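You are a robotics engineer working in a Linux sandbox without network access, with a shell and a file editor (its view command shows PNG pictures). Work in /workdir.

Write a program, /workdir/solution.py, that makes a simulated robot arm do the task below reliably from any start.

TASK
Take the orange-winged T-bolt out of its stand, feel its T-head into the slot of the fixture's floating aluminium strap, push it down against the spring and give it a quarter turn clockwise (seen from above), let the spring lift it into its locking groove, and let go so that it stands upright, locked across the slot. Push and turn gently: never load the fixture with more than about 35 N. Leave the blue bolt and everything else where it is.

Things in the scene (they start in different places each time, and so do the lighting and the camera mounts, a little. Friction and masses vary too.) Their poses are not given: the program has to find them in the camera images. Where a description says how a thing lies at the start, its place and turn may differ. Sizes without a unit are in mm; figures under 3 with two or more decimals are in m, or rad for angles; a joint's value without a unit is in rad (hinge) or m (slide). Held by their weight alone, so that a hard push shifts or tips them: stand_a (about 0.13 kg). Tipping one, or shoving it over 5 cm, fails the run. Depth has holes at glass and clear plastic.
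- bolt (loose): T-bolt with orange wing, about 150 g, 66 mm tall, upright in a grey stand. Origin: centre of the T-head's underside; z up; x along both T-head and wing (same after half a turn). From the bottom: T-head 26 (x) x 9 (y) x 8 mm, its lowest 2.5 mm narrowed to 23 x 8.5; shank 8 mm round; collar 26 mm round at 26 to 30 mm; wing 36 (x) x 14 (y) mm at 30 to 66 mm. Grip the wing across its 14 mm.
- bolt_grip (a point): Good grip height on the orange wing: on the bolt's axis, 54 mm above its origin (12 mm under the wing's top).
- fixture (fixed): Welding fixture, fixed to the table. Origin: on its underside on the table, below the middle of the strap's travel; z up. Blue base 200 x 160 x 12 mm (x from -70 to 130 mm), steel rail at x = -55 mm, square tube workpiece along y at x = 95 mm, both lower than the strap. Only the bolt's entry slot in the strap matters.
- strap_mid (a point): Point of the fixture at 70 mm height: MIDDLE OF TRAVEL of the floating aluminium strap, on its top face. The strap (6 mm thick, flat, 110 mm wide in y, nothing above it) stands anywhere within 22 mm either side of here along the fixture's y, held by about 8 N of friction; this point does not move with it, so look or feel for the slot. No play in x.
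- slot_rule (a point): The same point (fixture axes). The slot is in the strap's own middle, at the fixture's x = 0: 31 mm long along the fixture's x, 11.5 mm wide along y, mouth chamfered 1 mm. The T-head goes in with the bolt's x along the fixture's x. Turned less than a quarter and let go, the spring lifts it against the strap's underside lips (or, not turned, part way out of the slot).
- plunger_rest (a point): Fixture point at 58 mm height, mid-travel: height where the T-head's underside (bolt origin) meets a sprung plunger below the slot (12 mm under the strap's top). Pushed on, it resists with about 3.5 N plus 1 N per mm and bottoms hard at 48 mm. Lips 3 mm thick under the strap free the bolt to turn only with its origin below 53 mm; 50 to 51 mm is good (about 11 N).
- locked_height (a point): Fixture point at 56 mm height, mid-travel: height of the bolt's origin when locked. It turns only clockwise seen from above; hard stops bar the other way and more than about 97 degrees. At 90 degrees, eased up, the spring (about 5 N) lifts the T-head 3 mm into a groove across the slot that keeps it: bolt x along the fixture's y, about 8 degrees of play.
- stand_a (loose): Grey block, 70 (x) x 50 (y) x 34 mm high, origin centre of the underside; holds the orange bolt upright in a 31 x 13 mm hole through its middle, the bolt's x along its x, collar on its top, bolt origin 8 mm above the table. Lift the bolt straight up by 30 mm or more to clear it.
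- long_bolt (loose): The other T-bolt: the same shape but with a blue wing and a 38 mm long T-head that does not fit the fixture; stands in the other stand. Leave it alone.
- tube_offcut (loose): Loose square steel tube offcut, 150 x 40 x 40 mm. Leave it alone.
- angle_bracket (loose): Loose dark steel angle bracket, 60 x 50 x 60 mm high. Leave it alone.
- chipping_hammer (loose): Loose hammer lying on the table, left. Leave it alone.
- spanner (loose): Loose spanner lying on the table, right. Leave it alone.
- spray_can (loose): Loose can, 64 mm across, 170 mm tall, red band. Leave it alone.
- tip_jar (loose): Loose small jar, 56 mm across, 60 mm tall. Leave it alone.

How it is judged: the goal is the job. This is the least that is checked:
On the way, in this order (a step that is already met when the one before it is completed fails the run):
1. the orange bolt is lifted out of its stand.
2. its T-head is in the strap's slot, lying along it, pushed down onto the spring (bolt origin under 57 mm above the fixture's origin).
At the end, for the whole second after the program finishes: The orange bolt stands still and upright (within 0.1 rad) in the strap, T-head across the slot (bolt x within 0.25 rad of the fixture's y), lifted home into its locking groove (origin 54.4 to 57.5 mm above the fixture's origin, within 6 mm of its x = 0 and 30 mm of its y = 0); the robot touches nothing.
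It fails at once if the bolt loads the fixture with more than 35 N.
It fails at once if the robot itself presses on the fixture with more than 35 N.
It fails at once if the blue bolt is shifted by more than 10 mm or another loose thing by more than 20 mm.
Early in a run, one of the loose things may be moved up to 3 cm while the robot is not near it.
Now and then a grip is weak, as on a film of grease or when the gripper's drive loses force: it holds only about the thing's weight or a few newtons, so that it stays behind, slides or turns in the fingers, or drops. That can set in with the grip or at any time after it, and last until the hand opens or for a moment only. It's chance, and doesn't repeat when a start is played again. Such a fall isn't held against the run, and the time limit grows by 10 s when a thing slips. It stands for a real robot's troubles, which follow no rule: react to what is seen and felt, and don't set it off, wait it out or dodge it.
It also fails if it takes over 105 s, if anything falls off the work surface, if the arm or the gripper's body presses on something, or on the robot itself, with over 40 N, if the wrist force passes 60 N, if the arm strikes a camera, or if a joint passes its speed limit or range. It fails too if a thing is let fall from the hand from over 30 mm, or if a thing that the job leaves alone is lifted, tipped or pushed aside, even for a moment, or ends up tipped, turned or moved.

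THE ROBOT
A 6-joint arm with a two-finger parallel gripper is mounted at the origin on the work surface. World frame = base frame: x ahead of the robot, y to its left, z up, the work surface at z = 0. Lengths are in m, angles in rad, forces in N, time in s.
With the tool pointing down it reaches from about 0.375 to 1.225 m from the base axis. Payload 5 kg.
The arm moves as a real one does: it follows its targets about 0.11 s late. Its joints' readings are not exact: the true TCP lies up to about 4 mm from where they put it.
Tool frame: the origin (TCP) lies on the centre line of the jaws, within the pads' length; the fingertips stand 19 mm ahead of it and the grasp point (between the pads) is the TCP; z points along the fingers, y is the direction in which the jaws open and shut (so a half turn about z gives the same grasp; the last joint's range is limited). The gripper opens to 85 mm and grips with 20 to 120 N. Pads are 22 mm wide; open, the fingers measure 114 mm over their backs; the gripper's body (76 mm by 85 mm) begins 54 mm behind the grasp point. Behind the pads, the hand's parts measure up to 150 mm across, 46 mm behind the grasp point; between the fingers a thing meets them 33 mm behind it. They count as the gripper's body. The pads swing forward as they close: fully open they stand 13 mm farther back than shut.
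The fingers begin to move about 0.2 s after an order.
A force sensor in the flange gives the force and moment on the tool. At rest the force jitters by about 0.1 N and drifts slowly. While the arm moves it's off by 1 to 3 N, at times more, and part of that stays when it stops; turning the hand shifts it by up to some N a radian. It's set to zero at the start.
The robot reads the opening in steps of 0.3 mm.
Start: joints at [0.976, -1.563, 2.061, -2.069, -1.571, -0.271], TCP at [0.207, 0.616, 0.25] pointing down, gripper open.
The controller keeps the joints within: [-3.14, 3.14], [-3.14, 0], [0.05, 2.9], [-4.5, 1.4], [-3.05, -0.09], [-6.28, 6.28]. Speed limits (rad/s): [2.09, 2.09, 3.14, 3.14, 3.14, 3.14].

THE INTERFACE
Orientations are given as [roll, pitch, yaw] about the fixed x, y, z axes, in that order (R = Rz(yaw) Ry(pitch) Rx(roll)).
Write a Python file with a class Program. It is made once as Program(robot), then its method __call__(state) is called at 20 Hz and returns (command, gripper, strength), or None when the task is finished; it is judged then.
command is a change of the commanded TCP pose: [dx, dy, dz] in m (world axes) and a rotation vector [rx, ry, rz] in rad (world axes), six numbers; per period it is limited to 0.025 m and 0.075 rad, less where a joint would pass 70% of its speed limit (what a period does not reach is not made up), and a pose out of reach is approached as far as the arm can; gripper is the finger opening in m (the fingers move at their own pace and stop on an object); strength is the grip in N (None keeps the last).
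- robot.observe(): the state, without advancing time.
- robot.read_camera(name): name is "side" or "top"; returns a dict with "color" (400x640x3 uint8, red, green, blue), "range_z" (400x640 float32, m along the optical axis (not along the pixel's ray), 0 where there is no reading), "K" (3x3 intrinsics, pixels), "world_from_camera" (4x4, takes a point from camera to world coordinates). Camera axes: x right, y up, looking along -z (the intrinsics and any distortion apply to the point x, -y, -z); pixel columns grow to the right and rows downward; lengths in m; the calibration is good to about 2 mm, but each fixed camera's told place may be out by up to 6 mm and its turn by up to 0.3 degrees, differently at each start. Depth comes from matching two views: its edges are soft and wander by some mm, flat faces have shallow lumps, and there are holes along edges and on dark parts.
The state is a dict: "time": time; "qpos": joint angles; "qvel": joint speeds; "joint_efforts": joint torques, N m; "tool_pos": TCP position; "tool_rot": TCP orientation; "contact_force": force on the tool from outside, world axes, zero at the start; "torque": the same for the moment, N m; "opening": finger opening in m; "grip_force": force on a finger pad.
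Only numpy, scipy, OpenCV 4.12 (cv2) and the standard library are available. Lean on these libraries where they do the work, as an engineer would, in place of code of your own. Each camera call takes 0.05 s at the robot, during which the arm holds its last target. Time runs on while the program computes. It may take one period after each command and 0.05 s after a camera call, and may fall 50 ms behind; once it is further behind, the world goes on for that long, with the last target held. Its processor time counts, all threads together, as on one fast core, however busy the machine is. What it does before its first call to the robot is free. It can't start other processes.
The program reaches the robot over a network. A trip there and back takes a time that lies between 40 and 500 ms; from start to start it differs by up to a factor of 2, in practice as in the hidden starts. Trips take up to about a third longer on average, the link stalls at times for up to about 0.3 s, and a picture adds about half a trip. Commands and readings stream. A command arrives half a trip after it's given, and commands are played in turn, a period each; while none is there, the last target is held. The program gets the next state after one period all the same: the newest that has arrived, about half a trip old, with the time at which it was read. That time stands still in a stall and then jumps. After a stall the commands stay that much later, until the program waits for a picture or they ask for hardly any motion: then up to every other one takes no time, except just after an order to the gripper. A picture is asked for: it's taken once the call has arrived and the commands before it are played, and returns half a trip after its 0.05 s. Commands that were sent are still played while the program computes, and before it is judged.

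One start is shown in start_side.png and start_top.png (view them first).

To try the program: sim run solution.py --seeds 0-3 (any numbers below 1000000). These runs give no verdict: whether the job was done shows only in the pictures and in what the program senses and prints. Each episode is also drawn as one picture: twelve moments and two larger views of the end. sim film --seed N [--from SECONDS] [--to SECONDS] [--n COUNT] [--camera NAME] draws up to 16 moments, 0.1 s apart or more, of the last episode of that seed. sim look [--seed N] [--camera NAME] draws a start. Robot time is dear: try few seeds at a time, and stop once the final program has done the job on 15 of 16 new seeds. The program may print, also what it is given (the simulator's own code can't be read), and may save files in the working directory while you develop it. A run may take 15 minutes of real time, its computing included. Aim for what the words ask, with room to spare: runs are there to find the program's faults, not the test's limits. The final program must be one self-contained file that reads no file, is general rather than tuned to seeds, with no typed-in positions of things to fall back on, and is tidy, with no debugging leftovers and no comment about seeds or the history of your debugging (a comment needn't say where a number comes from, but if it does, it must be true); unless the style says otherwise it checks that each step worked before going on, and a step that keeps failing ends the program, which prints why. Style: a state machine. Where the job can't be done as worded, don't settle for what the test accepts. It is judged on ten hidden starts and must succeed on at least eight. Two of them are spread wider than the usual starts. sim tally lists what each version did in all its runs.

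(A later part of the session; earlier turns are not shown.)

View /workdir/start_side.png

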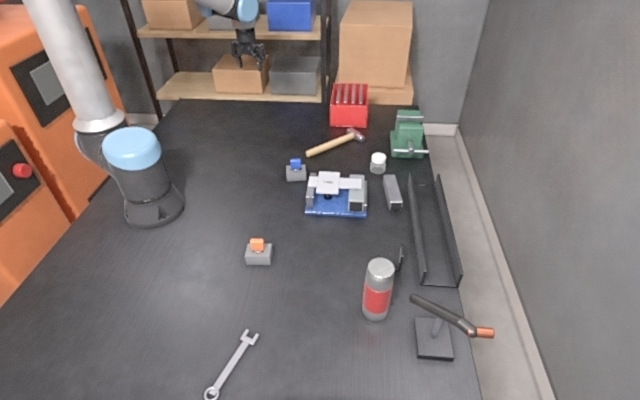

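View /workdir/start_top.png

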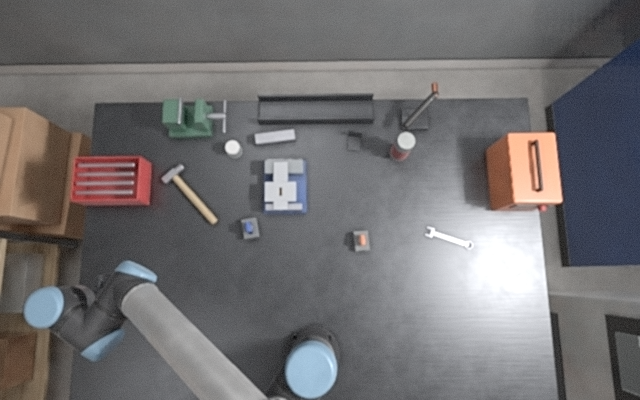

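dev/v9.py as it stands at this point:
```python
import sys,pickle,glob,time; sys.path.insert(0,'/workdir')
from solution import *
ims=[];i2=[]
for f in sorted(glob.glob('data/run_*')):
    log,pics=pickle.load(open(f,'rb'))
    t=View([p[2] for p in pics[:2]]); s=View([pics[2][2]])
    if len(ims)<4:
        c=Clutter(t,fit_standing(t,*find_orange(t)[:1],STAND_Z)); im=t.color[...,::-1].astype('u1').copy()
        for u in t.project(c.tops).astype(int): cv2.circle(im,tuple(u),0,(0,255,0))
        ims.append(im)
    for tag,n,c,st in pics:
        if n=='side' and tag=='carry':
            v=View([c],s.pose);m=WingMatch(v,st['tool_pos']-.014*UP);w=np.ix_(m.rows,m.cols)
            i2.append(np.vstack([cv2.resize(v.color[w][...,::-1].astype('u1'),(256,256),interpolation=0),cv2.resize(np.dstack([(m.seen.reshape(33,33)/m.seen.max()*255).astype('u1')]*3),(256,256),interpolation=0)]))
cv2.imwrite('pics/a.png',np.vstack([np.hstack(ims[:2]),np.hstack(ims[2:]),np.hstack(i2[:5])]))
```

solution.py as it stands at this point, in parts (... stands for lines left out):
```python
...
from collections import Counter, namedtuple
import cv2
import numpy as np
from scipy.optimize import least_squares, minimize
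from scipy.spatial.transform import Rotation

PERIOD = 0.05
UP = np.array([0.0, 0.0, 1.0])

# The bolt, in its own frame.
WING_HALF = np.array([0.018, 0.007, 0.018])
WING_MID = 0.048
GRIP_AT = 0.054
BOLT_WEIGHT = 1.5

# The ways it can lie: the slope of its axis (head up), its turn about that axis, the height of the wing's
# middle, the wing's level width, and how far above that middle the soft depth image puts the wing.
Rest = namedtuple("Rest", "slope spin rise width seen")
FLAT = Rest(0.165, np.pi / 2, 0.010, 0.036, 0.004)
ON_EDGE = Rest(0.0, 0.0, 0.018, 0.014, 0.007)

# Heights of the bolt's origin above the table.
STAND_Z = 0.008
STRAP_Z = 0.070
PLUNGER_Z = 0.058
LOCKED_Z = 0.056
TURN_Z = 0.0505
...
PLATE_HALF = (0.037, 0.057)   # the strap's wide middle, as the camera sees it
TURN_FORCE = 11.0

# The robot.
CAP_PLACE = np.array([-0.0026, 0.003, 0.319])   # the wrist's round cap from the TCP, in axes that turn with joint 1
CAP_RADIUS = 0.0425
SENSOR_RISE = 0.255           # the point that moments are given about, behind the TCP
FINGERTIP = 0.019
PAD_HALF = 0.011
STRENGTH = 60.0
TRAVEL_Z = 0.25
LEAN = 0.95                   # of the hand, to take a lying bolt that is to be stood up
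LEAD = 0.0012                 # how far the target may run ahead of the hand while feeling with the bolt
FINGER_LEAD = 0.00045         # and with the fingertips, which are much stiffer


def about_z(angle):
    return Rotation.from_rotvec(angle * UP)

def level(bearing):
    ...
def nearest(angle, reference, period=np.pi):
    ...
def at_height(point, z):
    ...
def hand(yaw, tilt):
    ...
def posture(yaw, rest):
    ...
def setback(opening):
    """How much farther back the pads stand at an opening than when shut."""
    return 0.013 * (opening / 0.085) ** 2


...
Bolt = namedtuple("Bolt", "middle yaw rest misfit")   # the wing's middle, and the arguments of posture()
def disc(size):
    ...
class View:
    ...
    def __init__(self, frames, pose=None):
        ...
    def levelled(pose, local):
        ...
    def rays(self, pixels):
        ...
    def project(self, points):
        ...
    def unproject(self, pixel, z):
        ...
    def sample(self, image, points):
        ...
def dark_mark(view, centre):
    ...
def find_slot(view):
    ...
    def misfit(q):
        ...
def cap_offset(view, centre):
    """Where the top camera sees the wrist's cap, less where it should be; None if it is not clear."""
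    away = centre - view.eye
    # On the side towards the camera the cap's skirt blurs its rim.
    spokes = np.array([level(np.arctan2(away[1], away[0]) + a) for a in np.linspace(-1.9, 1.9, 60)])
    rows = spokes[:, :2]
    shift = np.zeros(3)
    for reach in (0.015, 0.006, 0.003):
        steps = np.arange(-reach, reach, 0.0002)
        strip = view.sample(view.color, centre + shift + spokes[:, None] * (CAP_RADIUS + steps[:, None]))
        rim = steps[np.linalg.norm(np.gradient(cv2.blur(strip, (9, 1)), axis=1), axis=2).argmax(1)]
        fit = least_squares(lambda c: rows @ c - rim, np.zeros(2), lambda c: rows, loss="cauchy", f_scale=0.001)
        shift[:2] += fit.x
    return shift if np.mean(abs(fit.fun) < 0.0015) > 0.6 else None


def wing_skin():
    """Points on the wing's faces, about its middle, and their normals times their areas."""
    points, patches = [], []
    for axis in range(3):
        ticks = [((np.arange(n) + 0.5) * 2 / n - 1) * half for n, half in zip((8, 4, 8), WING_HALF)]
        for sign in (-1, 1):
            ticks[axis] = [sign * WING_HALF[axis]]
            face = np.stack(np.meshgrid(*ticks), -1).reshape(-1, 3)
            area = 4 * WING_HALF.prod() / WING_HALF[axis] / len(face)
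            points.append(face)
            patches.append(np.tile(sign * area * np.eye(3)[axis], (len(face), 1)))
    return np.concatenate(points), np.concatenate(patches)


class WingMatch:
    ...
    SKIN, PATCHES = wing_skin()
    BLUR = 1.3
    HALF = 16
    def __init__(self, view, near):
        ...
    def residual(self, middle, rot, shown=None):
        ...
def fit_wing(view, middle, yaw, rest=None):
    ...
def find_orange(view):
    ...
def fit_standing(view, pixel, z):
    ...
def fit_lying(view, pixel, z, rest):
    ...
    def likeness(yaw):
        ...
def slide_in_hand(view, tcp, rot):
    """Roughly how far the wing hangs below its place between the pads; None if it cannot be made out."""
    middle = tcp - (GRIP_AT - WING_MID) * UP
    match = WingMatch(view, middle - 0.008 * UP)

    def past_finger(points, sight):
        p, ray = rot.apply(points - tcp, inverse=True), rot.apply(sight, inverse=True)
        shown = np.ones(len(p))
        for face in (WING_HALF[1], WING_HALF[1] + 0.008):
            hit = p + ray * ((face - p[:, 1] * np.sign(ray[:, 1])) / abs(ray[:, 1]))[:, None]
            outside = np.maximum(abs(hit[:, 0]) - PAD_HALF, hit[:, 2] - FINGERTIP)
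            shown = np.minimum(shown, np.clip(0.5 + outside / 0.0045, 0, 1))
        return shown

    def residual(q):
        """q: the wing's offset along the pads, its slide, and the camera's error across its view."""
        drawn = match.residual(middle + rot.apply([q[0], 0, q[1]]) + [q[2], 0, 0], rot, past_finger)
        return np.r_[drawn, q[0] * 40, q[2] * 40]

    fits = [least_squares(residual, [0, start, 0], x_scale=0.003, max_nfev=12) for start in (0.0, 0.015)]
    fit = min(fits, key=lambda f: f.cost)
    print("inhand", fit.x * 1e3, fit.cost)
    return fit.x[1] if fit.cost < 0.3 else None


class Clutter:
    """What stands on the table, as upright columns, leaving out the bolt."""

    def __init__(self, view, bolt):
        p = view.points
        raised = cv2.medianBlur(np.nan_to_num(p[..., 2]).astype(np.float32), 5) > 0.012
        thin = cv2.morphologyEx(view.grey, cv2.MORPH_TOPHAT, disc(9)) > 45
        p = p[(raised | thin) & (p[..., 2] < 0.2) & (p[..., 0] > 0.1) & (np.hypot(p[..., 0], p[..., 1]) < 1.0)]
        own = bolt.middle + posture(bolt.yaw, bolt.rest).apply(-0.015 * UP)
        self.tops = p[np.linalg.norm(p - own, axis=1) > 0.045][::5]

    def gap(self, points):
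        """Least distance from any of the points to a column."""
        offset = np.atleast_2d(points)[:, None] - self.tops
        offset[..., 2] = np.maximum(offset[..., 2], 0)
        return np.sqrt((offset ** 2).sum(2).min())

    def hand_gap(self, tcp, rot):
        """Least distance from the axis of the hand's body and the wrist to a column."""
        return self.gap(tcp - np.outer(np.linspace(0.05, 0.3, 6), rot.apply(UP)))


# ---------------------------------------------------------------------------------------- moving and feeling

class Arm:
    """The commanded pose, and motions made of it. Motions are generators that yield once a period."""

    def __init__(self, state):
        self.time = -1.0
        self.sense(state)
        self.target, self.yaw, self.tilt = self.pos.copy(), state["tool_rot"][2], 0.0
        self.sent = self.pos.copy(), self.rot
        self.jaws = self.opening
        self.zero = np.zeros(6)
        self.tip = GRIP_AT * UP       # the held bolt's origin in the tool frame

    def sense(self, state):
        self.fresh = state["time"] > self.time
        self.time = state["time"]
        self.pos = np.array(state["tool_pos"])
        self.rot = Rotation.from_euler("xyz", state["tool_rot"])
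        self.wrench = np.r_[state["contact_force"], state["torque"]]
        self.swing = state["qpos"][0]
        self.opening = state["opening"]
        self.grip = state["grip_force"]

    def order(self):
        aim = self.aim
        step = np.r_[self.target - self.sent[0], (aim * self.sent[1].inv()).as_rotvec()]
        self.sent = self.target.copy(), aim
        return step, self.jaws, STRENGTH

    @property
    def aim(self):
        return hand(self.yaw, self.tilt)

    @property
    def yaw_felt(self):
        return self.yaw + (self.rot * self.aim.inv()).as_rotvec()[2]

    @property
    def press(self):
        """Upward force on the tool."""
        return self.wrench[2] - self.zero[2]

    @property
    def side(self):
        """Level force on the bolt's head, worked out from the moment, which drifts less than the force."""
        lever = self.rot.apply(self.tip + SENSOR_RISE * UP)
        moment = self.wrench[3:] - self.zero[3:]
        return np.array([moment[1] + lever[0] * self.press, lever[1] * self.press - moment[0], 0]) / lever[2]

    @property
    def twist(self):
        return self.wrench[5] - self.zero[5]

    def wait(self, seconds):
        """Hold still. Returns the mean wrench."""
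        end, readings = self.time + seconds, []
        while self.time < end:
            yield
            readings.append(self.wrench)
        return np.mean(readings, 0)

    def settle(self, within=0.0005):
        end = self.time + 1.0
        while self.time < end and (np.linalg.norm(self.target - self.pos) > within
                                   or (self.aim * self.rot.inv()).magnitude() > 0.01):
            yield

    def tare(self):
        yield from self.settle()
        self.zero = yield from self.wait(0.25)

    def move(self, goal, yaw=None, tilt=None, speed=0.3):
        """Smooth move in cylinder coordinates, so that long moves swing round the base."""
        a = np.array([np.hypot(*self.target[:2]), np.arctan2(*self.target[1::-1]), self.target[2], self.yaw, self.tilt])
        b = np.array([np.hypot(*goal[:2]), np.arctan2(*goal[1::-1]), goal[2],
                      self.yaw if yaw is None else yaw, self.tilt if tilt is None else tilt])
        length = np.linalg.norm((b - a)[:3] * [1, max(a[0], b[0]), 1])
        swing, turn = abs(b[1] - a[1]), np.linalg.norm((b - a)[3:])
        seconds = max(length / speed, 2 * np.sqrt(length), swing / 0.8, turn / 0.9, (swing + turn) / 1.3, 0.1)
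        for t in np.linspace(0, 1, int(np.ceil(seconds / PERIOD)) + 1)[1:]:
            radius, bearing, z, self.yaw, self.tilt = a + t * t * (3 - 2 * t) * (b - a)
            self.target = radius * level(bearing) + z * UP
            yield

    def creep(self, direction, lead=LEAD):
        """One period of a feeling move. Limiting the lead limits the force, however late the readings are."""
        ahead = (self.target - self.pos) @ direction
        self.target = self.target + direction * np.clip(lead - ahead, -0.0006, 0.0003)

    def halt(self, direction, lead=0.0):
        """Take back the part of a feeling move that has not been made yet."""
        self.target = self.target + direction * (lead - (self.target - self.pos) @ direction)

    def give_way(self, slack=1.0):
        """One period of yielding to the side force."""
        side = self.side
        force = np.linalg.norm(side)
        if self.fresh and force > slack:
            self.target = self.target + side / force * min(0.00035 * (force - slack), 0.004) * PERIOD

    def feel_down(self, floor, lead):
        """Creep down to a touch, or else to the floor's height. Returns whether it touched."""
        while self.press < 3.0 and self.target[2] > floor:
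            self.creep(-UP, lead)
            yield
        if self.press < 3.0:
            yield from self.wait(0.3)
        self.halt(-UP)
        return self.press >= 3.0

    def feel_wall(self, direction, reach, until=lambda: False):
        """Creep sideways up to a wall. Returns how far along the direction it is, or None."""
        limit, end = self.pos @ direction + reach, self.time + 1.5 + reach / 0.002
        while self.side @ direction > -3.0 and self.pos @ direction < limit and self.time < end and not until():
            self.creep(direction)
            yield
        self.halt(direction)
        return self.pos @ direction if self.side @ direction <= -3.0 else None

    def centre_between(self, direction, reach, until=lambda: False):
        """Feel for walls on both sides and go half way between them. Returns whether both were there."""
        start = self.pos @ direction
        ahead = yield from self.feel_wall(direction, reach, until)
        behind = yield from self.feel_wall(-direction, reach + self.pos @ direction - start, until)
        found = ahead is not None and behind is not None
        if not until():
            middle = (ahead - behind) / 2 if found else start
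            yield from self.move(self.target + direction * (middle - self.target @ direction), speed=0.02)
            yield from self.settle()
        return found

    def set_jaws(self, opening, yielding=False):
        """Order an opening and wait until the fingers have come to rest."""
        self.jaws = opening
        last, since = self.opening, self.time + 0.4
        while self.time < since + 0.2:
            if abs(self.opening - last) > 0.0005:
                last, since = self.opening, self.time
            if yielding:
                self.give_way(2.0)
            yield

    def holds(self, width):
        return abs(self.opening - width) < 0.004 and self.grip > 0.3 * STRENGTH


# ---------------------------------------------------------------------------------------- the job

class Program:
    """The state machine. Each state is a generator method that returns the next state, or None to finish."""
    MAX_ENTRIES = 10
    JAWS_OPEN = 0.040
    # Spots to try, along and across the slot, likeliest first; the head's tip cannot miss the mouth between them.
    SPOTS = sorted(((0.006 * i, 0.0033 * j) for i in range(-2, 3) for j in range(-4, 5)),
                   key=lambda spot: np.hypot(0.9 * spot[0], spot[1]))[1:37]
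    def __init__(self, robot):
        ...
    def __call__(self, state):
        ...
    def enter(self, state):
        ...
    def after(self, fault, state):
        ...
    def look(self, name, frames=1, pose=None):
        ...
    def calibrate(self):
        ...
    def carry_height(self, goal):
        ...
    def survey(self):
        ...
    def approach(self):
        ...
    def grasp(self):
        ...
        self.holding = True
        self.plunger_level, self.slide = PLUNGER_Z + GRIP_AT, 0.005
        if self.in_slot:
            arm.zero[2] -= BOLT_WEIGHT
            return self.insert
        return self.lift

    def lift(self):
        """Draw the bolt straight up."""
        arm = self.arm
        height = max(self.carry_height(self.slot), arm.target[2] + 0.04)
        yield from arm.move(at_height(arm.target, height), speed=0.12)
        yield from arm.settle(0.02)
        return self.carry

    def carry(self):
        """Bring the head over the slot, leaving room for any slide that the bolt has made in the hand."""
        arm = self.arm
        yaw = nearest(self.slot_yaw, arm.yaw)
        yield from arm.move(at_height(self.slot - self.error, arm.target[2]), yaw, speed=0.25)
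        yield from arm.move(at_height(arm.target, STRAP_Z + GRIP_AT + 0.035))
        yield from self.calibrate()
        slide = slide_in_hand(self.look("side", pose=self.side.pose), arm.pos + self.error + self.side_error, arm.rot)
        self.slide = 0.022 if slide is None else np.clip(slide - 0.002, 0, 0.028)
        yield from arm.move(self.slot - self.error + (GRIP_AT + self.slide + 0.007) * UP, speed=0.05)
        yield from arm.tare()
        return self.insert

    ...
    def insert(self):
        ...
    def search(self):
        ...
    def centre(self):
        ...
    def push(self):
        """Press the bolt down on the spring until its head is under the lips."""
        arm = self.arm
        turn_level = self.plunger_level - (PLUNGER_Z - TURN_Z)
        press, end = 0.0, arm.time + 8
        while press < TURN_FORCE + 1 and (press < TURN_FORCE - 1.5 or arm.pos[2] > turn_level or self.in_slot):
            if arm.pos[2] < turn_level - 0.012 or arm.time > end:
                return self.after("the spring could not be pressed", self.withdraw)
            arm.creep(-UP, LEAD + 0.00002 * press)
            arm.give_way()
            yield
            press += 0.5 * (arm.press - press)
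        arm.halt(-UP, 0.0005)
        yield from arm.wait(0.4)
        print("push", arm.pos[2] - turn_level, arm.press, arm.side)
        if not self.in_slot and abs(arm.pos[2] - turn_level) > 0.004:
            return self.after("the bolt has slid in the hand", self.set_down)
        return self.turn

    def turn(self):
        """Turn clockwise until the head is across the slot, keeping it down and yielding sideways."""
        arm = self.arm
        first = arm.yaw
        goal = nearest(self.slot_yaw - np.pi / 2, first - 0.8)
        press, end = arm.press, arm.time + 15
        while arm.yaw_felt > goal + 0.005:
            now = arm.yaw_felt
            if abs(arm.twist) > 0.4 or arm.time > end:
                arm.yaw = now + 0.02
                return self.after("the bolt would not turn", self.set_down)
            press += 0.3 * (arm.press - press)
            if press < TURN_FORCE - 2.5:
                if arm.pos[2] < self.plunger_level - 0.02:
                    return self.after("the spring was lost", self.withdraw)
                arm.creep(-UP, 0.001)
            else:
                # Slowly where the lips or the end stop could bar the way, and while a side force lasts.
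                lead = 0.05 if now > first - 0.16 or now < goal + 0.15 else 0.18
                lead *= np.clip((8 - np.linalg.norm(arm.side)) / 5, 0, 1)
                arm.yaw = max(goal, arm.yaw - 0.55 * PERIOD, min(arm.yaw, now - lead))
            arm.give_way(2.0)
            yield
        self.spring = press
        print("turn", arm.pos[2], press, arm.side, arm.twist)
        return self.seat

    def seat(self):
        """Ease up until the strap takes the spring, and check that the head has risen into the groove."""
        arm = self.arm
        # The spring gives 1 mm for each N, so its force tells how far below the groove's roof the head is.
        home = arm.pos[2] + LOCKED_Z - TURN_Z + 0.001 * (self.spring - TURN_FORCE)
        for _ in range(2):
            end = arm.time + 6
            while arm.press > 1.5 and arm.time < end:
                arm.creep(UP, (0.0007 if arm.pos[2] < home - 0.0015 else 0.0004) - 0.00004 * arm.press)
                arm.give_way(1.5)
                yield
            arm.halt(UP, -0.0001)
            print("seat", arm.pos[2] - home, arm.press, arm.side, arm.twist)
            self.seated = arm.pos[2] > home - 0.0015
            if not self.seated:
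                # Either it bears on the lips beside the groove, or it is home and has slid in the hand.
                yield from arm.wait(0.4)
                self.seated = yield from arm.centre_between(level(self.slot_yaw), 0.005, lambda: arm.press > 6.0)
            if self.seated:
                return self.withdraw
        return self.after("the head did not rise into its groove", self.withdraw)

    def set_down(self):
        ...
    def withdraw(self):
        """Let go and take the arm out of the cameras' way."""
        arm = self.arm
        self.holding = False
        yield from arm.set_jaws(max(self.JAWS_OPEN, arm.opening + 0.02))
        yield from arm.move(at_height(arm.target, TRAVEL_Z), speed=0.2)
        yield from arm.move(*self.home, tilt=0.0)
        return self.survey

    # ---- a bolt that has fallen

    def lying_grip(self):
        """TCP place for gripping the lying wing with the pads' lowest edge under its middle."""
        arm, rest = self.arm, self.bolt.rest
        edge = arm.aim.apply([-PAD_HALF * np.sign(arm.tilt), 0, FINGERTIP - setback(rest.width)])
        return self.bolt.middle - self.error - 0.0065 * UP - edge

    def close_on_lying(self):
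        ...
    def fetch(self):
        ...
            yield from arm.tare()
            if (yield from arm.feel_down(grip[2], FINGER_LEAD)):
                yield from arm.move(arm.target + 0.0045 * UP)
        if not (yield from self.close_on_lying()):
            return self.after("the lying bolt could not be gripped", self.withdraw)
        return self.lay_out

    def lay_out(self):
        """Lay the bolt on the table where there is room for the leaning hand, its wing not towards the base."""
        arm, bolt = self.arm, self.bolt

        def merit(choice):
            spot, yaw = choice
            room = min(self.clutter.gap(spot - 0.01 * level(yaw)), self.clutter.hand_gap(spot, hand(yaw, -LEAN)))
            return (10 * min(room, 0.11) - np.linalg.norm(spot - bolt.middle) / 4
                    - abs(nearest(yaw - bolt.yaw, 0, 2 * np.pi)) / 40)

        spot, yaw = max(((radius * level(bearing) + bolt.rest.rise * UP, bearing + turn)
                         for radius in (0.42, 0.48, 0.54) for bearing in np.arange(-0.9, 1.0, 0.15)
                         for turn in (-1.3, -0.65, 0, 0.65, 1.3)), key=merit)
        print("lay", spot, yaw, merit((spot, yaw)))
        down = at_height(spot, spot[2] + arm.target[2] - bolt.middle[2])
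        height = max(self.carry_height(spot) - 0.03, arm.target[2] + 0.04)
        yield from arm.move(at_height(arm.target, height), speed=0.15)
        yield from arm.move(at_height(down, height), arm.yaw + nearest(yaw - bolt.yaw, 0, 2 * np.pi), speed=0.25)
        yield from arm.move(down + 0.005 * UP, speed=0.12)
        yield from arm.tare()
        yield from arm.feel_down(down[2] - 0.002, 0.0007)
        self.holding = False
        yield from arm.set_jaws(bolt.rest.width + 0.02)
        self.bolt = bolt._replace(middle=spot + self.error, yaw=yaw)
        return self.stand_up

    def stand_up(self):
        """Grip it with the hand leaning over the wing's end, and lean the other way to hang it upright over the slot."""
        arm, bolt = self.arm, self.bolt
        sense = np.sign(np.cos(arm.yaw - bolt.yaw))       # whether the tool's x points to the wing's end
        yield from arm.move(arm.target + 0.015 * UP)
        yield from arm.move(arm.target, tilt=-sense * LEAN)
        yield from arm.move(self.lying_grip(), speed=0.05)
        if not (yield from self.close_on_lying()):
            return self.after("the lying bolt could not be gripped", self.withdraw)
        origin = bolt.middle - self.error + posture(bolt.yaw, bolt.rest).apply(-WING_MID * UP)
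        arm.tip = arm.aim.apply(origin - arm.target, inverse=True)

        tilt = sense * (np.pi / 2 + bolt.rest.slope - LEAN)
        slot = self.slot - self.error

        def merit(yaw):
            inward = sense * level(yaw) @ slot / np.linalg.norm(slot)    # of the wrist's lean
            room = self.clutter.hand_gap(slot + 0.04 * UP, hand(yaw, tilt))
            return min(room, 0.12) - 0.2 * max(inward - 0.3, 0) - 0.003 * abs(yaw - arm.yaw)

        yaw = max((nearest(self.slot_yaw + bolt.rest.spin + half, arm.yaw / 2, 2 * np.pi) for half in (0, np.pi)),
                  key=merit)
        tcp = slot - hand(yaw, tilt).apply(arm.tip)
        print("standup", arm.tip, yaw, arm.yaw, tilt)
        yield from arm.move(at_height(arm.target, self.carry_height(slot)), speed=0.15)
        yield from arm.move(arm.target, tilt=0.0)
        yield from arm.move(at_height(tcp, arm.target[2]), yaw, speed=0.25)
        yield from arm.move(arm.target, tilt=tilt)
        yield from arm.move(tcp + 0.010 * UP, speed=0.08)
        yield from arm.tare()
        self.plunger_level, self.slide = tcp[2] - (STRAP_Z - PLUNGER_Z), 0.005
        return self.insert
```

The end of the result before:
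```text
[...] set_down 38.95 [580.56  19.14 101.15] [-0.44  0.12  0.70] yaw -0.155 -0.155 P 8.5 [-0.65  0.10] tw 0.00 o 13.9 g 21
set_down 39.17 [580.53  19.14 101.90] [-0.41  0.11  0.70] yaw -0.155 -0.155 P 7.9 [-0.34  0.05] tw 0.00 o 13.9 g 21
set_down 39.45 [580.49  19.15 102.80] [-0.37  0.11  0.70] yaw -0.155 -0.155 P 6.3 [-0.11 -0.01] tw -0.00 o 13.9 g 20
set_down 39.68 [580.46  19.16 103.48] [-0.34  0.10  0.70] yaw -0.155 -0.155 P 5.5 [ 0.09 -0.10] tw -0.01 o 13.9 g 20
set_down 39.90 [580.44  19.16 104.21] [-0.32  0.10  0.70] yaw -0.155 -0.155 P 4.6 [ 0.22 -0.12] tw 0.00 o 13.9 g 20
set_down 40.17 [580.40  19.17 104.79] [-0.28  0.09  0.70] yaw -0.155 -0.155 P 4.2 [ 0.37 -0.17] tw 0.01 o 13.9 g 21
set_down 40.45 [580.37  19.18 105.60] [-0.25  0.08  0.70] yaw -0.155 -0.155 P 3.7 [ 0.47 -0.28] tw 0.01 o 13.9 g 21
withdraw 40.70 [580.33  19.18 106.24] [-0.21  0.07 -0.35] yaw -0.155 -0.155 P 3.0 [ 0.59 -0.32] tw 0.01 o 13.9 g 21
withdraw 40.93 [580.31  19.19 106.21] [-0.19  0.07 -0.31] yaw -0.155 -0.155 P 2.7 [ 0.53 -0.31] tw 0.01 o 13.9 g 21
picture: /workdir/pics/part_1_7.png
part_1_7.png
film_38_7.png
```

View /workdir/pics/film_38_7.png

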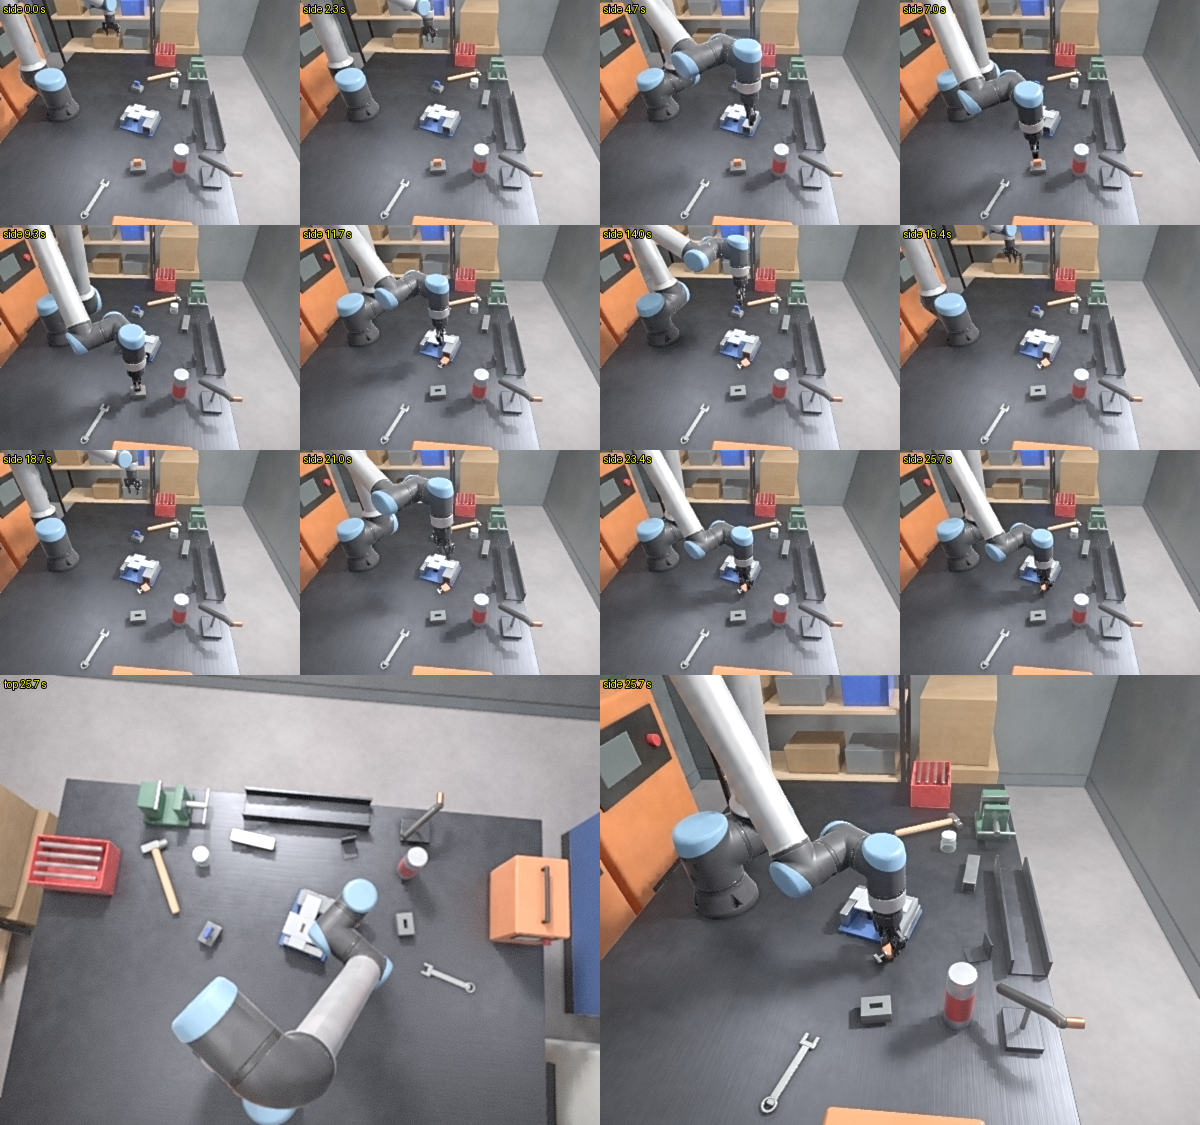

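```bash
cd /workdir; python3 - <<'E'
s=open('solution.py').read()
def rep(a,b,n=1):
    global s
    assert s.count(a)==n,(s.count(a),a)
    s=s.replace(a,b)
def between(a,b,new):
    global s
    i=s.index(a); j=s.index(b,i) if b else len(s)
    s=s[:i]+new+s[j:]
rep('''# middle, the wing's level width, and how far above that middle the soft depth image puts the wing.
Rest = namedtuple("Rest", "slope spin rise width seen")
FLAT = Rest(0.165, np.pi / 2, 0.010, 0.036, 0.004)
ON_EDGE = Rest(0.0, 0.0, 0.018, 0.014, 0.007)
''','''# middle, the level widths of wing and head, and how far above the wing's middle the soft depth image puts it.
Rest = namedtuple("Rest", "slope spin rise width head_width seen")
FLAT = Rest(0.165, np.pi / 2, 0.010, 0.036, 0.026, 0.004)
ON_EDGE = Rest(0.0, 0.0, 0.018, 0.014, 0.009, 0.007)
''')
rep("GRIP_AT = 0.054\n","GRIP_AT = 0.054\nBOLT_LENGTH = 0.066\n")
rep('''    return 0.013 * (opening / 0.085) ** 2
''','''    return 0.013 * (opening / FULL_OPENING) ** 2


def hand_outline(opening):
    """Points on the outside of the fingers, their links and the gripper's body, in the tool frame."""
    half = opening / 2
    profile = [(half + 0.008, 0.008), (half + 0.014, -0.015), (half + 0.030, -0.033)]
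    return np.array([[x, side * y, z] for x in (-PAD_HALF, PAD_HALF) for side in (-1, 1) for y, z in profile]
                    + [[x, y, -0.054] for x in (-0.036, 0.036) for y in (-0.025, 0.025)])
''')
rep("STRENGTH = 60.0\n","FULL_OPENING = 0.085\nSTRENGTH = 60.0\n")
between("        own = bolt.middle","    def gap(",'''        axis = bolt.middle + posture(bolt.yaw, bolt.rest).apply(np.outer([-0.04, -0.02, -0.008, 0.008], UP))
        self.tops = p[np.linalg.norm(p[:, None] - axis, axis=2).min(1) > 0.027][::3]

''')
rep('''    def holds(self, width):
        return abs(self.opening - width) < 0.004 and self.grip > 0.3 * STRENGTH
''','''    def holds(self, width):
        return abs(self.opening - width) < 0.004 and self.firm
''')
rep('''    def wait(self, seconds):''','''    @property
    def firm(self):
        return self.grip > STRENGTH / 2

    def wait(self, seconds):''')
between("    def lift(","    def carry(",'''    def lift(self):
        """Draw the bolt straight up, unless the grip fails while the stand still guides its head."""
        arm = self.arm
        down = arm.target.copy()
        yield from arm.move(down + 0.015 * UP, speed=0.04)
        yield from arm.settle(0.004)
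        if not arm.firm:
            self.holding = False
            yield from arm.move(down + 0.010 * UP)
            return self.after("the grip has weakened", self.withdraw)
        yield from arm.move(at_height(down, max(self.carry_height(self.slot), down[2] + 0.04)), speed=0.12)
        yield from arm.settle(0.02)
        return self.carry

''')
rep('''                return self.after("the spring could not be pressed", self.withdraw)
''','''                return self.after("the spring could not be pressed", self.set_down)
            if not arm.firm:
                return self.after("the grip has weakened", self.set_down)
''')
rep('''            press += 0.3 * (arm.press - press)
''','''            if not arm.firm:
                return self.after("the grip has weakened", self.set_down)
            press += 0.3 * (arm.press - press)
''')
rep("self.seated = arm.pos[2] > home - 0.0015","self.seated = arm.pos[2] > home - 0.001")
rep("max(self.JAWS_OPEN, arm.opening + 0.02)","np.clip(arm.opening + 0.02, self.JAWS_OPEN, FULL_OPENING)")
between("    def lying_grip(","    def lay_out(",'''    def lying_grip(self, aim, width, shift=0.0):
        """TCP place that puts the pads' lowest edge beside the lying bolt, shifted from the wing's middle to the head."""
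        edge = aim.apply([-PAD_HALF * np.sign(self.arm.tilt), 0, FINGERTIP - setback(width)])
        place = self.bolt.middle + posture(self.bolt.yaw, self.bolt.rest).apply(-shift * UP)
        return place - self.error - 0.0065 * UP - edge

    def close_on(self, width):
        yield from self.arm.settle()
        yield from self.arm.set_jaws(0.0)
        self.holding = self.arm.holds(width)
        return self.holding

    def fetch(self):
        """Pick the lying bolt up from above: by its wing, or where the hand has no room, its head or its ends."""
        arm, bolt = self.arm, self.bolt
        grips = [(bolt.rest.width, 0.0, 0.0), (bolt.rest.head_width, WING_MID - 0.005, 0.0),
                 (BOLT_LENGTH, WING_MID - BOLT_LENGTH / 2, np.pi / 2)]

        def room(grip):
            width, shift, turn = grip
            aim = hand(bolt.yaw + turn, 0.0)
            outline = aim.apply(hand_outline(width + self.JAWS_SPARE))
            return min(self.clutter.gap(outline + self.lying_grip(aim, width, shift) + self.error), 0.012)

        print("room", [room(g) for g in grips])
        width, shift, turn = grip = max(grips, key=room)
        if room(grip) < 0.005:
            return self.after("the bolt has fallen where the hand has no room", None)
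        arm.jaws = width + self.JAWS_SPARE
        yaw = nearest(bolt.yaw + turn, np.arctan2(bolt.middle[1], bolt.middle[0]))
        above = self.lying_grip(hand(yaw, 0.0), width, shift) + 0.11 * UP
        yield from arm.move(at_height(above, TRAVEL_Z), yaw)
        yield from arm.move(above)
        yield from self.calibrate()
        place = self.lying_grip(arm.aim, width, shift)
        yield from arm.move(at_height(place, above[2]))
        if bolt.middle[2] < bolt.rest.rise + 0.003:
            yield from arm.move(place, speed=0.1)
        else:
            # It lies on something whose height only the depth image gives.
            yield from arm.move(place + 0.005 * UP, speed=0.1)
            yield from arm.tare()
            if (yield from arm.feel_down(place[2], FINGER_LEAD)):
                yield from arm.move(arm.target + 0.0045 * UP)
        if not (yield from self.close_on(width)):
            return self.after("the lying bolt could not be gripped", self.withdraw)
        return self.lay_out

''')
rep('''    JAWS_OPEN = 0.040
''','''    JAWS_OPEN = 0.040             # for the standing bolt
    JAWS_SPARE = 0.018            # over the width of a lying one
''')
rep('''        down = at_height(spot, spot[2] + arm.target[2] - bolt.middle[2])
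''','''        turn = nearest(yaw - bolt.yaw, 0, 2 * np.pi)
        down = spot + about_z(turn).apply(arm.target + self.error - bolt.middle)
''')
rep("arm.yaw + nearest(yaw - bolt.yaw, 0, 2 * np.pi), speed=0.25)","arm.yaw + turn, speed=0.25)")
rep('''        yield from arm.set_jaws(bolt.rest.width + 0.02)
''','''        yield from arm.set_jaws(arm.opening + self.JAWS_SPARE)
''')
between("        sense = np.sign(np.cos","        origin = bolt.middle",'''        width = bolt.rest.width
        yaw = nearest(bolt.yaw, 0.8 * arm.yaw)
        sense = np.sign(np.cos(yaw - bolt.yaw))       # whether the tool's x points to the wing's end
        yield from arm.move(arm.target + 0.04 * UP)
        arm.jaws = width + self.JAWS_SPARE
        yield from arm.move(at_height(bolt.middle - self.error, arm.target[2]), yaw, -sense * LEAN)
        yield from arm.move(self.lying_grip(arm.aim, width), speed=0.06)
        if not (yield from self.close_on(width)):
            return self.after("the lying bolt could not be gripped", self.withdraw)
''')
rep("np.clip(arm.opening + 0.02, self.JAWS_OPEN, FULL_OPENING)","np.clip(arm.opening + self.JAWS_SPARE, self.JAWS_OPEN, FULL_OPENING)")
open('solution.py','w').write(s)
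E
cat > dev/v10.py <<'E'
import sys,pickle,glob,time; sys.path.insert(0,'/workdir')
from solution import *
import solution as S
np.set_printoptions(precision=1,suppress=True,linewidth=200)
ims=[]
for f in sorted(glob.glob('data/run_*')):
    log,pics=pickle.load(open(f,'rb'))
    t=View([p[2] for p in pics[:2]])
    for tag,n,c,st in pics:
        if n=='top' and tag in('approach','carry','fetch'):
            v=View([c],t.pose);ctr=st['tool_pos']+about_z(st['qpos'][0]).apply(CAP_PLACE);e=cap_offset(v,ctr)
            if e is None:
                print(f,tag);u=v.project(ctr).astype(int);ims.append(cv2.resize(v.color[u[1]-30:u[1]+30,u[0]-30:u[0]+30,::-1].astype('u1'),(360,360)))
    A=[p[2] for p in pics if p[0]=='after' and p[1]=='top'] or [p[2] for p in pics[3:] if p[0]=='survey' and p[1]=='top']
    if not A: continue
    t2=View(A[:2]);px,h=find_orange(t2)
    if h>.04: continue
    b=min([fit_lying(t2,px,h,r) for r in(FLAT,ON_EDGE)],key=lambda b:b.misfit)
    p=Program(None);p.bolt=b;p.clutter=Clutter(t2,b)
    class A_: tilt=0.;jaws=0
    p.arm=A_(); print(f,b.middle*1e3,'%.2f'%b.yaw,b.rest is FLAT,end=' ')
    try: next(p.fetch())
    except Exception as e: pass
if ims: cv2.imwrite('pics/a.png',np.hstack(ims))
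E
python3 dev/v10.py
```

View /workdir/pics/a.png

```text
data/run_253033.pkl [ 496.5 -188.4   10. ] 1.88 True room [np.float64(0.0075602882815067616), 0.012, np.float64(0.009491387648512945)]
data/run_263821.pkl approach
data/run_263821.pkl [538.1 104.4  18. ] 3.56 False room [0.012, 0.012, 0.012]
data/run_264519.pkl [305.1 -73.3  10. ] 4.96 True room [0.012, 0.012, 0.012]
data/run_279523.pkl [466.8  70.9  10. ] 4.36 True room [0.012, 0.012, 0.012]
data/run_282910.pkl [573.  164.3  10. ] 0.08 True room [0.012, 0.012, 0.012]
data/run_292251.pkl [ 559.7 -260.    10. ] 6.16 True room [0.012, 0.012, 0.012]
```

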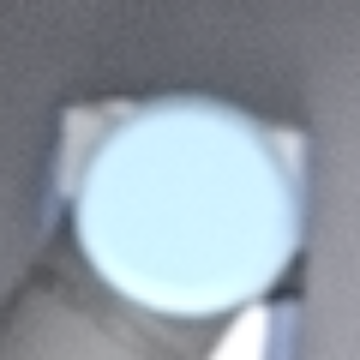

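```bash
cd /workdir; python3 - <<'E'
s=open('solution.py').read()
def rep(a,b,n=1):
    global s
    assert s.count(a)==n,(s.count(a),a)
    s=s.replace(a,b)
def between(a,b,new):
    global s
    i=s.index(a); j=s.index(b,i) if b else len(s)
    s=s[:i]+new+s[j:]
between("    rows = spokes[:, :2]\n","\n\ndef wing_skin",'''    pale_blue = view.grey - view.orange

    def fall(points):
        """How sharply the cap's colour ends, going outwards through the points."""
        return view.sample(pale_blue, points - 0.0015 * spokes) - view.sample(pale_blue, points + 0.0015 * spokes)

    span = np.arange(-0.016, 0.0161, 0.001)
    shifts = np.stack(np.meshgrid(span, span, 0.0), -1).reshape(-1, 1, 3)
    rim = centre + CAP_RADIUS * spokes
    shift = shifts[np.clip(fall(rim + shifts), -30, 30).sum(1).argmax(), 0]
    steps = np.arange(-0.004, 0.004, 0.0002)
    off = steps[fall(rim + shift + steps[:, None, None] * spokes).argmax(0)]
    fit = least_squares(lambda c: spokes[:, :2] @ c - off, np.zeros(2), loss="cauchy", f_scale=0.001)
    return shift + [*fit.x, 0] if np.mean(abs(fit.fun) < 0.0015) > 0.6 else None
''')
rep("swing / 0.8, turn / 0.9, (swing + turn) / 1.3","swing / 0.72, turn / 0.9, (swing + turn) / 1.25")
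rep('''    def tare(self):''','''    def arrive(self):
        """Settle in free space, making up any motion that the controller has cut short."""
        yield from self.settle()
        if np.linalg.norm(self.target - self.pos) > 0.002 or abs(self.yaw - self.yaw_felt) > 0.02:
            goal, yaw = self.target, self.yaw
            self.target, self.yaw = self.pos.copy(), self.yaw_felt
            self.sent = self.pos.copy(), self.rot
            yield from self.move(goal, yaw, speed=0.1)
            yield from self.settle()

    def tare(self):''')
rep('''        yield from self.arm.settle()
        view = self.look("top"''','''        yield from self.arm.arrive()
        view = self.look("top"''')
rep('''            outline = aim.apply(hand_outline(width + self.JAWS_SPARE))
            return min(self.clutter.gap(outline + self.lying_grip(aim, width, shift) + self.error), 0.012)
''','''            place = self.lying_grip(aim, width, shift)
            outline = aim.apply(hand_outline(width + self.JAWS_SPARE)) + place + self.error
            return min(self.clutter.gap(outline), np.hypot(*place[:2]) - INNER_REACH, 0.012)
''')
rep("TRAVEL_Z = 0.25\n","TRAVEL_Z = 0.25\nINNER_REACH = 0.34\n")
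open('solution.py','w').write(s)
E
cat > dev/v11.py <<'E'
import sys,pickle,glob,time; sys.path.insert(0,'/workdir')
from solution import *
import importlib.util
np.set_printoptions(precision=1,suppress=True,linewidth=200)
truth={'265990':(2.1,-4.3),'294895':(-.8,-1.9),'284861':(-1.7,-4.4),'272010':(-1.9,-4.95),'297391':(-1.4,2.55),'297857':(6.1,-5.5),'272430':(-3.3,-1.1)}
for f in sorted(glob.glob('data/run_*')):
    log,pics=pickle.load(open(f,'rb'))
    t=View([p[2] for p in pics[:2]]);o=[]
    for tag,n,c,st in pics:
        if n=='top' and tag in('approach','carry','fetch'):
            v=View([c],t.pose);ctr=st['tool_pos']+about_z(st['qpos'][0]).apply(CAP_PLACE);e=cap_offset(v,ctr)
            o.append((tag[0],None if e is None else e[:2]*1e3*.85))
    print(f[9:15],*[f'{a}{b}' for a,b in o],truth.get(f[9:15],''))
E
python3 dev/v11.py
cat > dev/tail_inj.py <<'E'
_B2=Program
_K={265990:'x+4.3',294895:'xy',284861:'weakturn',272010:'seat',297391:'x-4.6',297857:'y'}
class Program(_B2):
    done=False
    @property
    def kind(s): return _K.get(int(s.pics[0][2]['world_from_camera'][0,3]*1e6))
    def calibrate(s):
        yield from super().calibrate()
        if s.tag=='carry':
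            o={'x+4.3':(4.3,0),'x-4.6':(-4.6,0),'xy':(-8,6),'y':(1,-6)}.get(s.kind,(0,0)); print('INJECT',s.kind)
            s.error=s.error-about_z(s.slot_yaw).apply([*o,0])/1000
    def __call__(s,st):
        if s.arm and s.kind=='weakturn' and s.tag=='turn' and not s.done and s.arm.yaw<s.slot_yaw-.7:
            st=dict(st,grip_force=5.); s.done=True
        if s.arm and s.kind=='seat' and s.tag=='turn': s.bump=True
        return super().__call__(st)
    def seat(s):
        if s.kind=='seat': s.spring+=3
        return (yield from super().seat())
E
cat solution.py dev/tail.py dev/tail_inj.py > dev/run.py; sim run dev/run.py --seeds 2-5 | grep -v -E "^    (slot|moved|cap|inhand)"
```

```text
253033 a[-4.  -4.5] f[-3.2 -4.7] a[-2.7 -2.7] 
255061 a[-7.9 -3.5] a[-8.1 -3.7] c[-6.6 -5.8] aNone 
263821 a[-6.5 -0.7] fNone aNone 
264519 aNone 
265990 a[ 1.  -3.1] c[ 2.4 -2.5] (2.1, -4.3)
268142 aNone cNone 
272010 a[ 0.6 -1.7] c[-1.3 -2.8] (-1.9, -4.95)
272430 a[-2.1 -2.7] c[-5.   0.8] (-3.3, -1.1)
276483 a[-5.8 -3.8] 
279523 aNone 
282910 a[4.7 3.1] 
284861 a[-6.4 -5.2] c[-1.6 -4.7] (-1.7, -4.4)
292251 aNone 
294895 a[-1.1 -0.7] c[-0.2 -1.3] (-0.8, -1.9)
297391 a[0.4 2.9] c[-1.2 -0.1] (-1.4, 2.55)
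297857 a[ 4.9 -4.6] c[ 5.1 -6.3] (6.1, -5.5)
seed 2: ran (34.44 s, 0.3 s of it while the program computed)
  peaks (forces smoothed over 0.04 s; joint_speed as a share of its limit): {'wrist_N': 13.39, 'joint_speed': 0.34}
  printed:
      0.0 s  survey
      0.6 s  approach
      5.6 s  grasp
      8.1 s  lift
      9.4 s  carry
    INJECT x+4.3
     12.1 s  insert
     16.7 s  push
    push -0.00019830715970786672 10.401486879833598 [-1.53    0.5447 -0.    ]
     18.9 s  turn
    turn 0.10405018552595734 10.667931087769851 [-3.9844  2.2101 -0.    ] 0.09781123924922147
     24.0 s  seat
    seat 0.000880481975204836 1.2095206202980866 [ 1.2895 -0.2497 -0.    ] 0.04263699645147431
     26.8 s  withdraw
     31.9 s  survey
    The bolt stands locked across the slot.
    /workdir/data/run_265990.pkl
seed 3: ran (63.23 s, 0.32 s of it while the program computed)
  peaks (forces smoothed over 0.04 s; joint_speed as a share of its limit): {'wrist_N': 16.5, 'joint_speed': 0.34}
  printed:
      0.0 s  survey
      0.8 s  approach
      6.5 s  grasp
      9.2 s  lift
     10.7 s  carry
    INJECT xy
     13.6 s  insert
     22.7 s    the head is held up
     22.7 s  search
     41.9 s  insert
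     45.9 s  push
    push -7.495961252589056e-05 10.94127498892964 [-1.3037  0.6209 -0.    ]
     48.3 s  turn
    turn 0.10463802758531772 10.29088922951046 [ 2.3025  1.3008 -0.    ] 0.05356790954349527
     52.7 s  seat
    seat 0.0007516900905241847 -0.6149761153518998 [ 3.7716 -1.3068 -0.    ] 0.02587641529971135
     55.4 s  withdraw
     60.4 s  survey
    The bolt stands locked across the slot.
    /workdir/data/run_294895.pkl
seed 4: ran (75.13 s, 0.43 s of it while the program computed)
  peaks (forces smoothed over 0.04 s; joint_speed as a share of its limit): {'wrist_N': 14.73, 'joint_speed': 0.31}
  printed:
      0.0 s  survey
      0.8 s  approach
      7.0 s  grasp
      9.5 s  lift
     11.6 s  carry
    INJECT weakturn
     16.5 s  insert
     19.7 s    the head is held up
     19.7 s  search
     23.1 s  insert
     24.8 s    the head is held up
     24.8 s  search
     26.9 s    only the head's narrow tip is in the slot
     26.9 s  centre
     31.2 s  insert
     35.1 s  push
    push -3.0188546083789736e-05 9.970607530698889 [-1.3817  0.271  -0.    ]
     37.5 s  turn
     39.7 s    the grip has weakened
     39.7 s  set_down
     40.7 s  withdraw
     45.2 s  survey
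     46.4 s  approach
     50.9 s  grasp
     53.5 s  insert
     57.5 s  push
    push 0.004181027233799067 11.535576094492797 [-1.0722 -0.1597 -0.    ]
     58.7 s  turn
    turn 0.10844169196142929 11.759084319294287 [-4.5853  1.778  -0.    ] 0.07061629394234792
     63.2 s  seat
    seat 0.000546080629466511 0.9638681980546673 [ 1.6821 -0.3955 -0.    ] -0.012419997669744845
     66.9 s  withdraw
     72.2 s  survey
    The bolt stands locked across the slot.
    /workdir/data/run_284861.pkl
seed 5: ran (63.8 s, 0.38 s of it while the program computed)
  peaks (forces smoothed over 0.04 s; joint_speed as a share of its limit): {'wrist_N': 14.5, 'joint_speed': 0.33}
  printed:
      0.0 s  survey
      0.7 s  approach
      4.2 s  grasp
      6.6 s  lift
      7.9 s  carry
    INJECT seat
     12.0 s  insert
     20.8 s    the head is held up
     20.8 s  search
     24.8 s  insert
     28.1 s  push
    push -0.004411674054476844 10.063101807011702 [-1.5384  0.3769 -0.    ]
     29.7 s    the bolt has slid in the hand
     29.7 s  set_down
     31.6 s  withdraw
     36.0 s  survey
     36.9 s  approach
     41.1 s  grasp
     43.6 s  insert
     44.3 s  push
    push -0.002028770842857408 11.73279100700859 [-1.3501  0.5133 -0.    ]
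     47.0 s  turn
    turn 0.10258806260160178 11.606931346808643 [-0.4846 -1.131  -0.    ] -0.17457551159899576
     50.9 s  seat
    seat -0.0016199286628764825 -0.5034007372017933 [ 1.1725 -1.654  -0.    ] -0.18883067162638845
     56.4 s  withdraw
     61.4 s  survey
    The bolt stands locked across the slot.
    /workdir/data/run_272010.pkl
seed 2 drawn, picture: /workdir/pics/film_42_2.png
seed 3 drawn, picture: /workdir/pics/film_42_3.png
seed 4 drawn, picture: /workdir/pics/film_42_4.png
seed 5 drawn, picture: /workdir/pics/film_42_5.png
4 run
```

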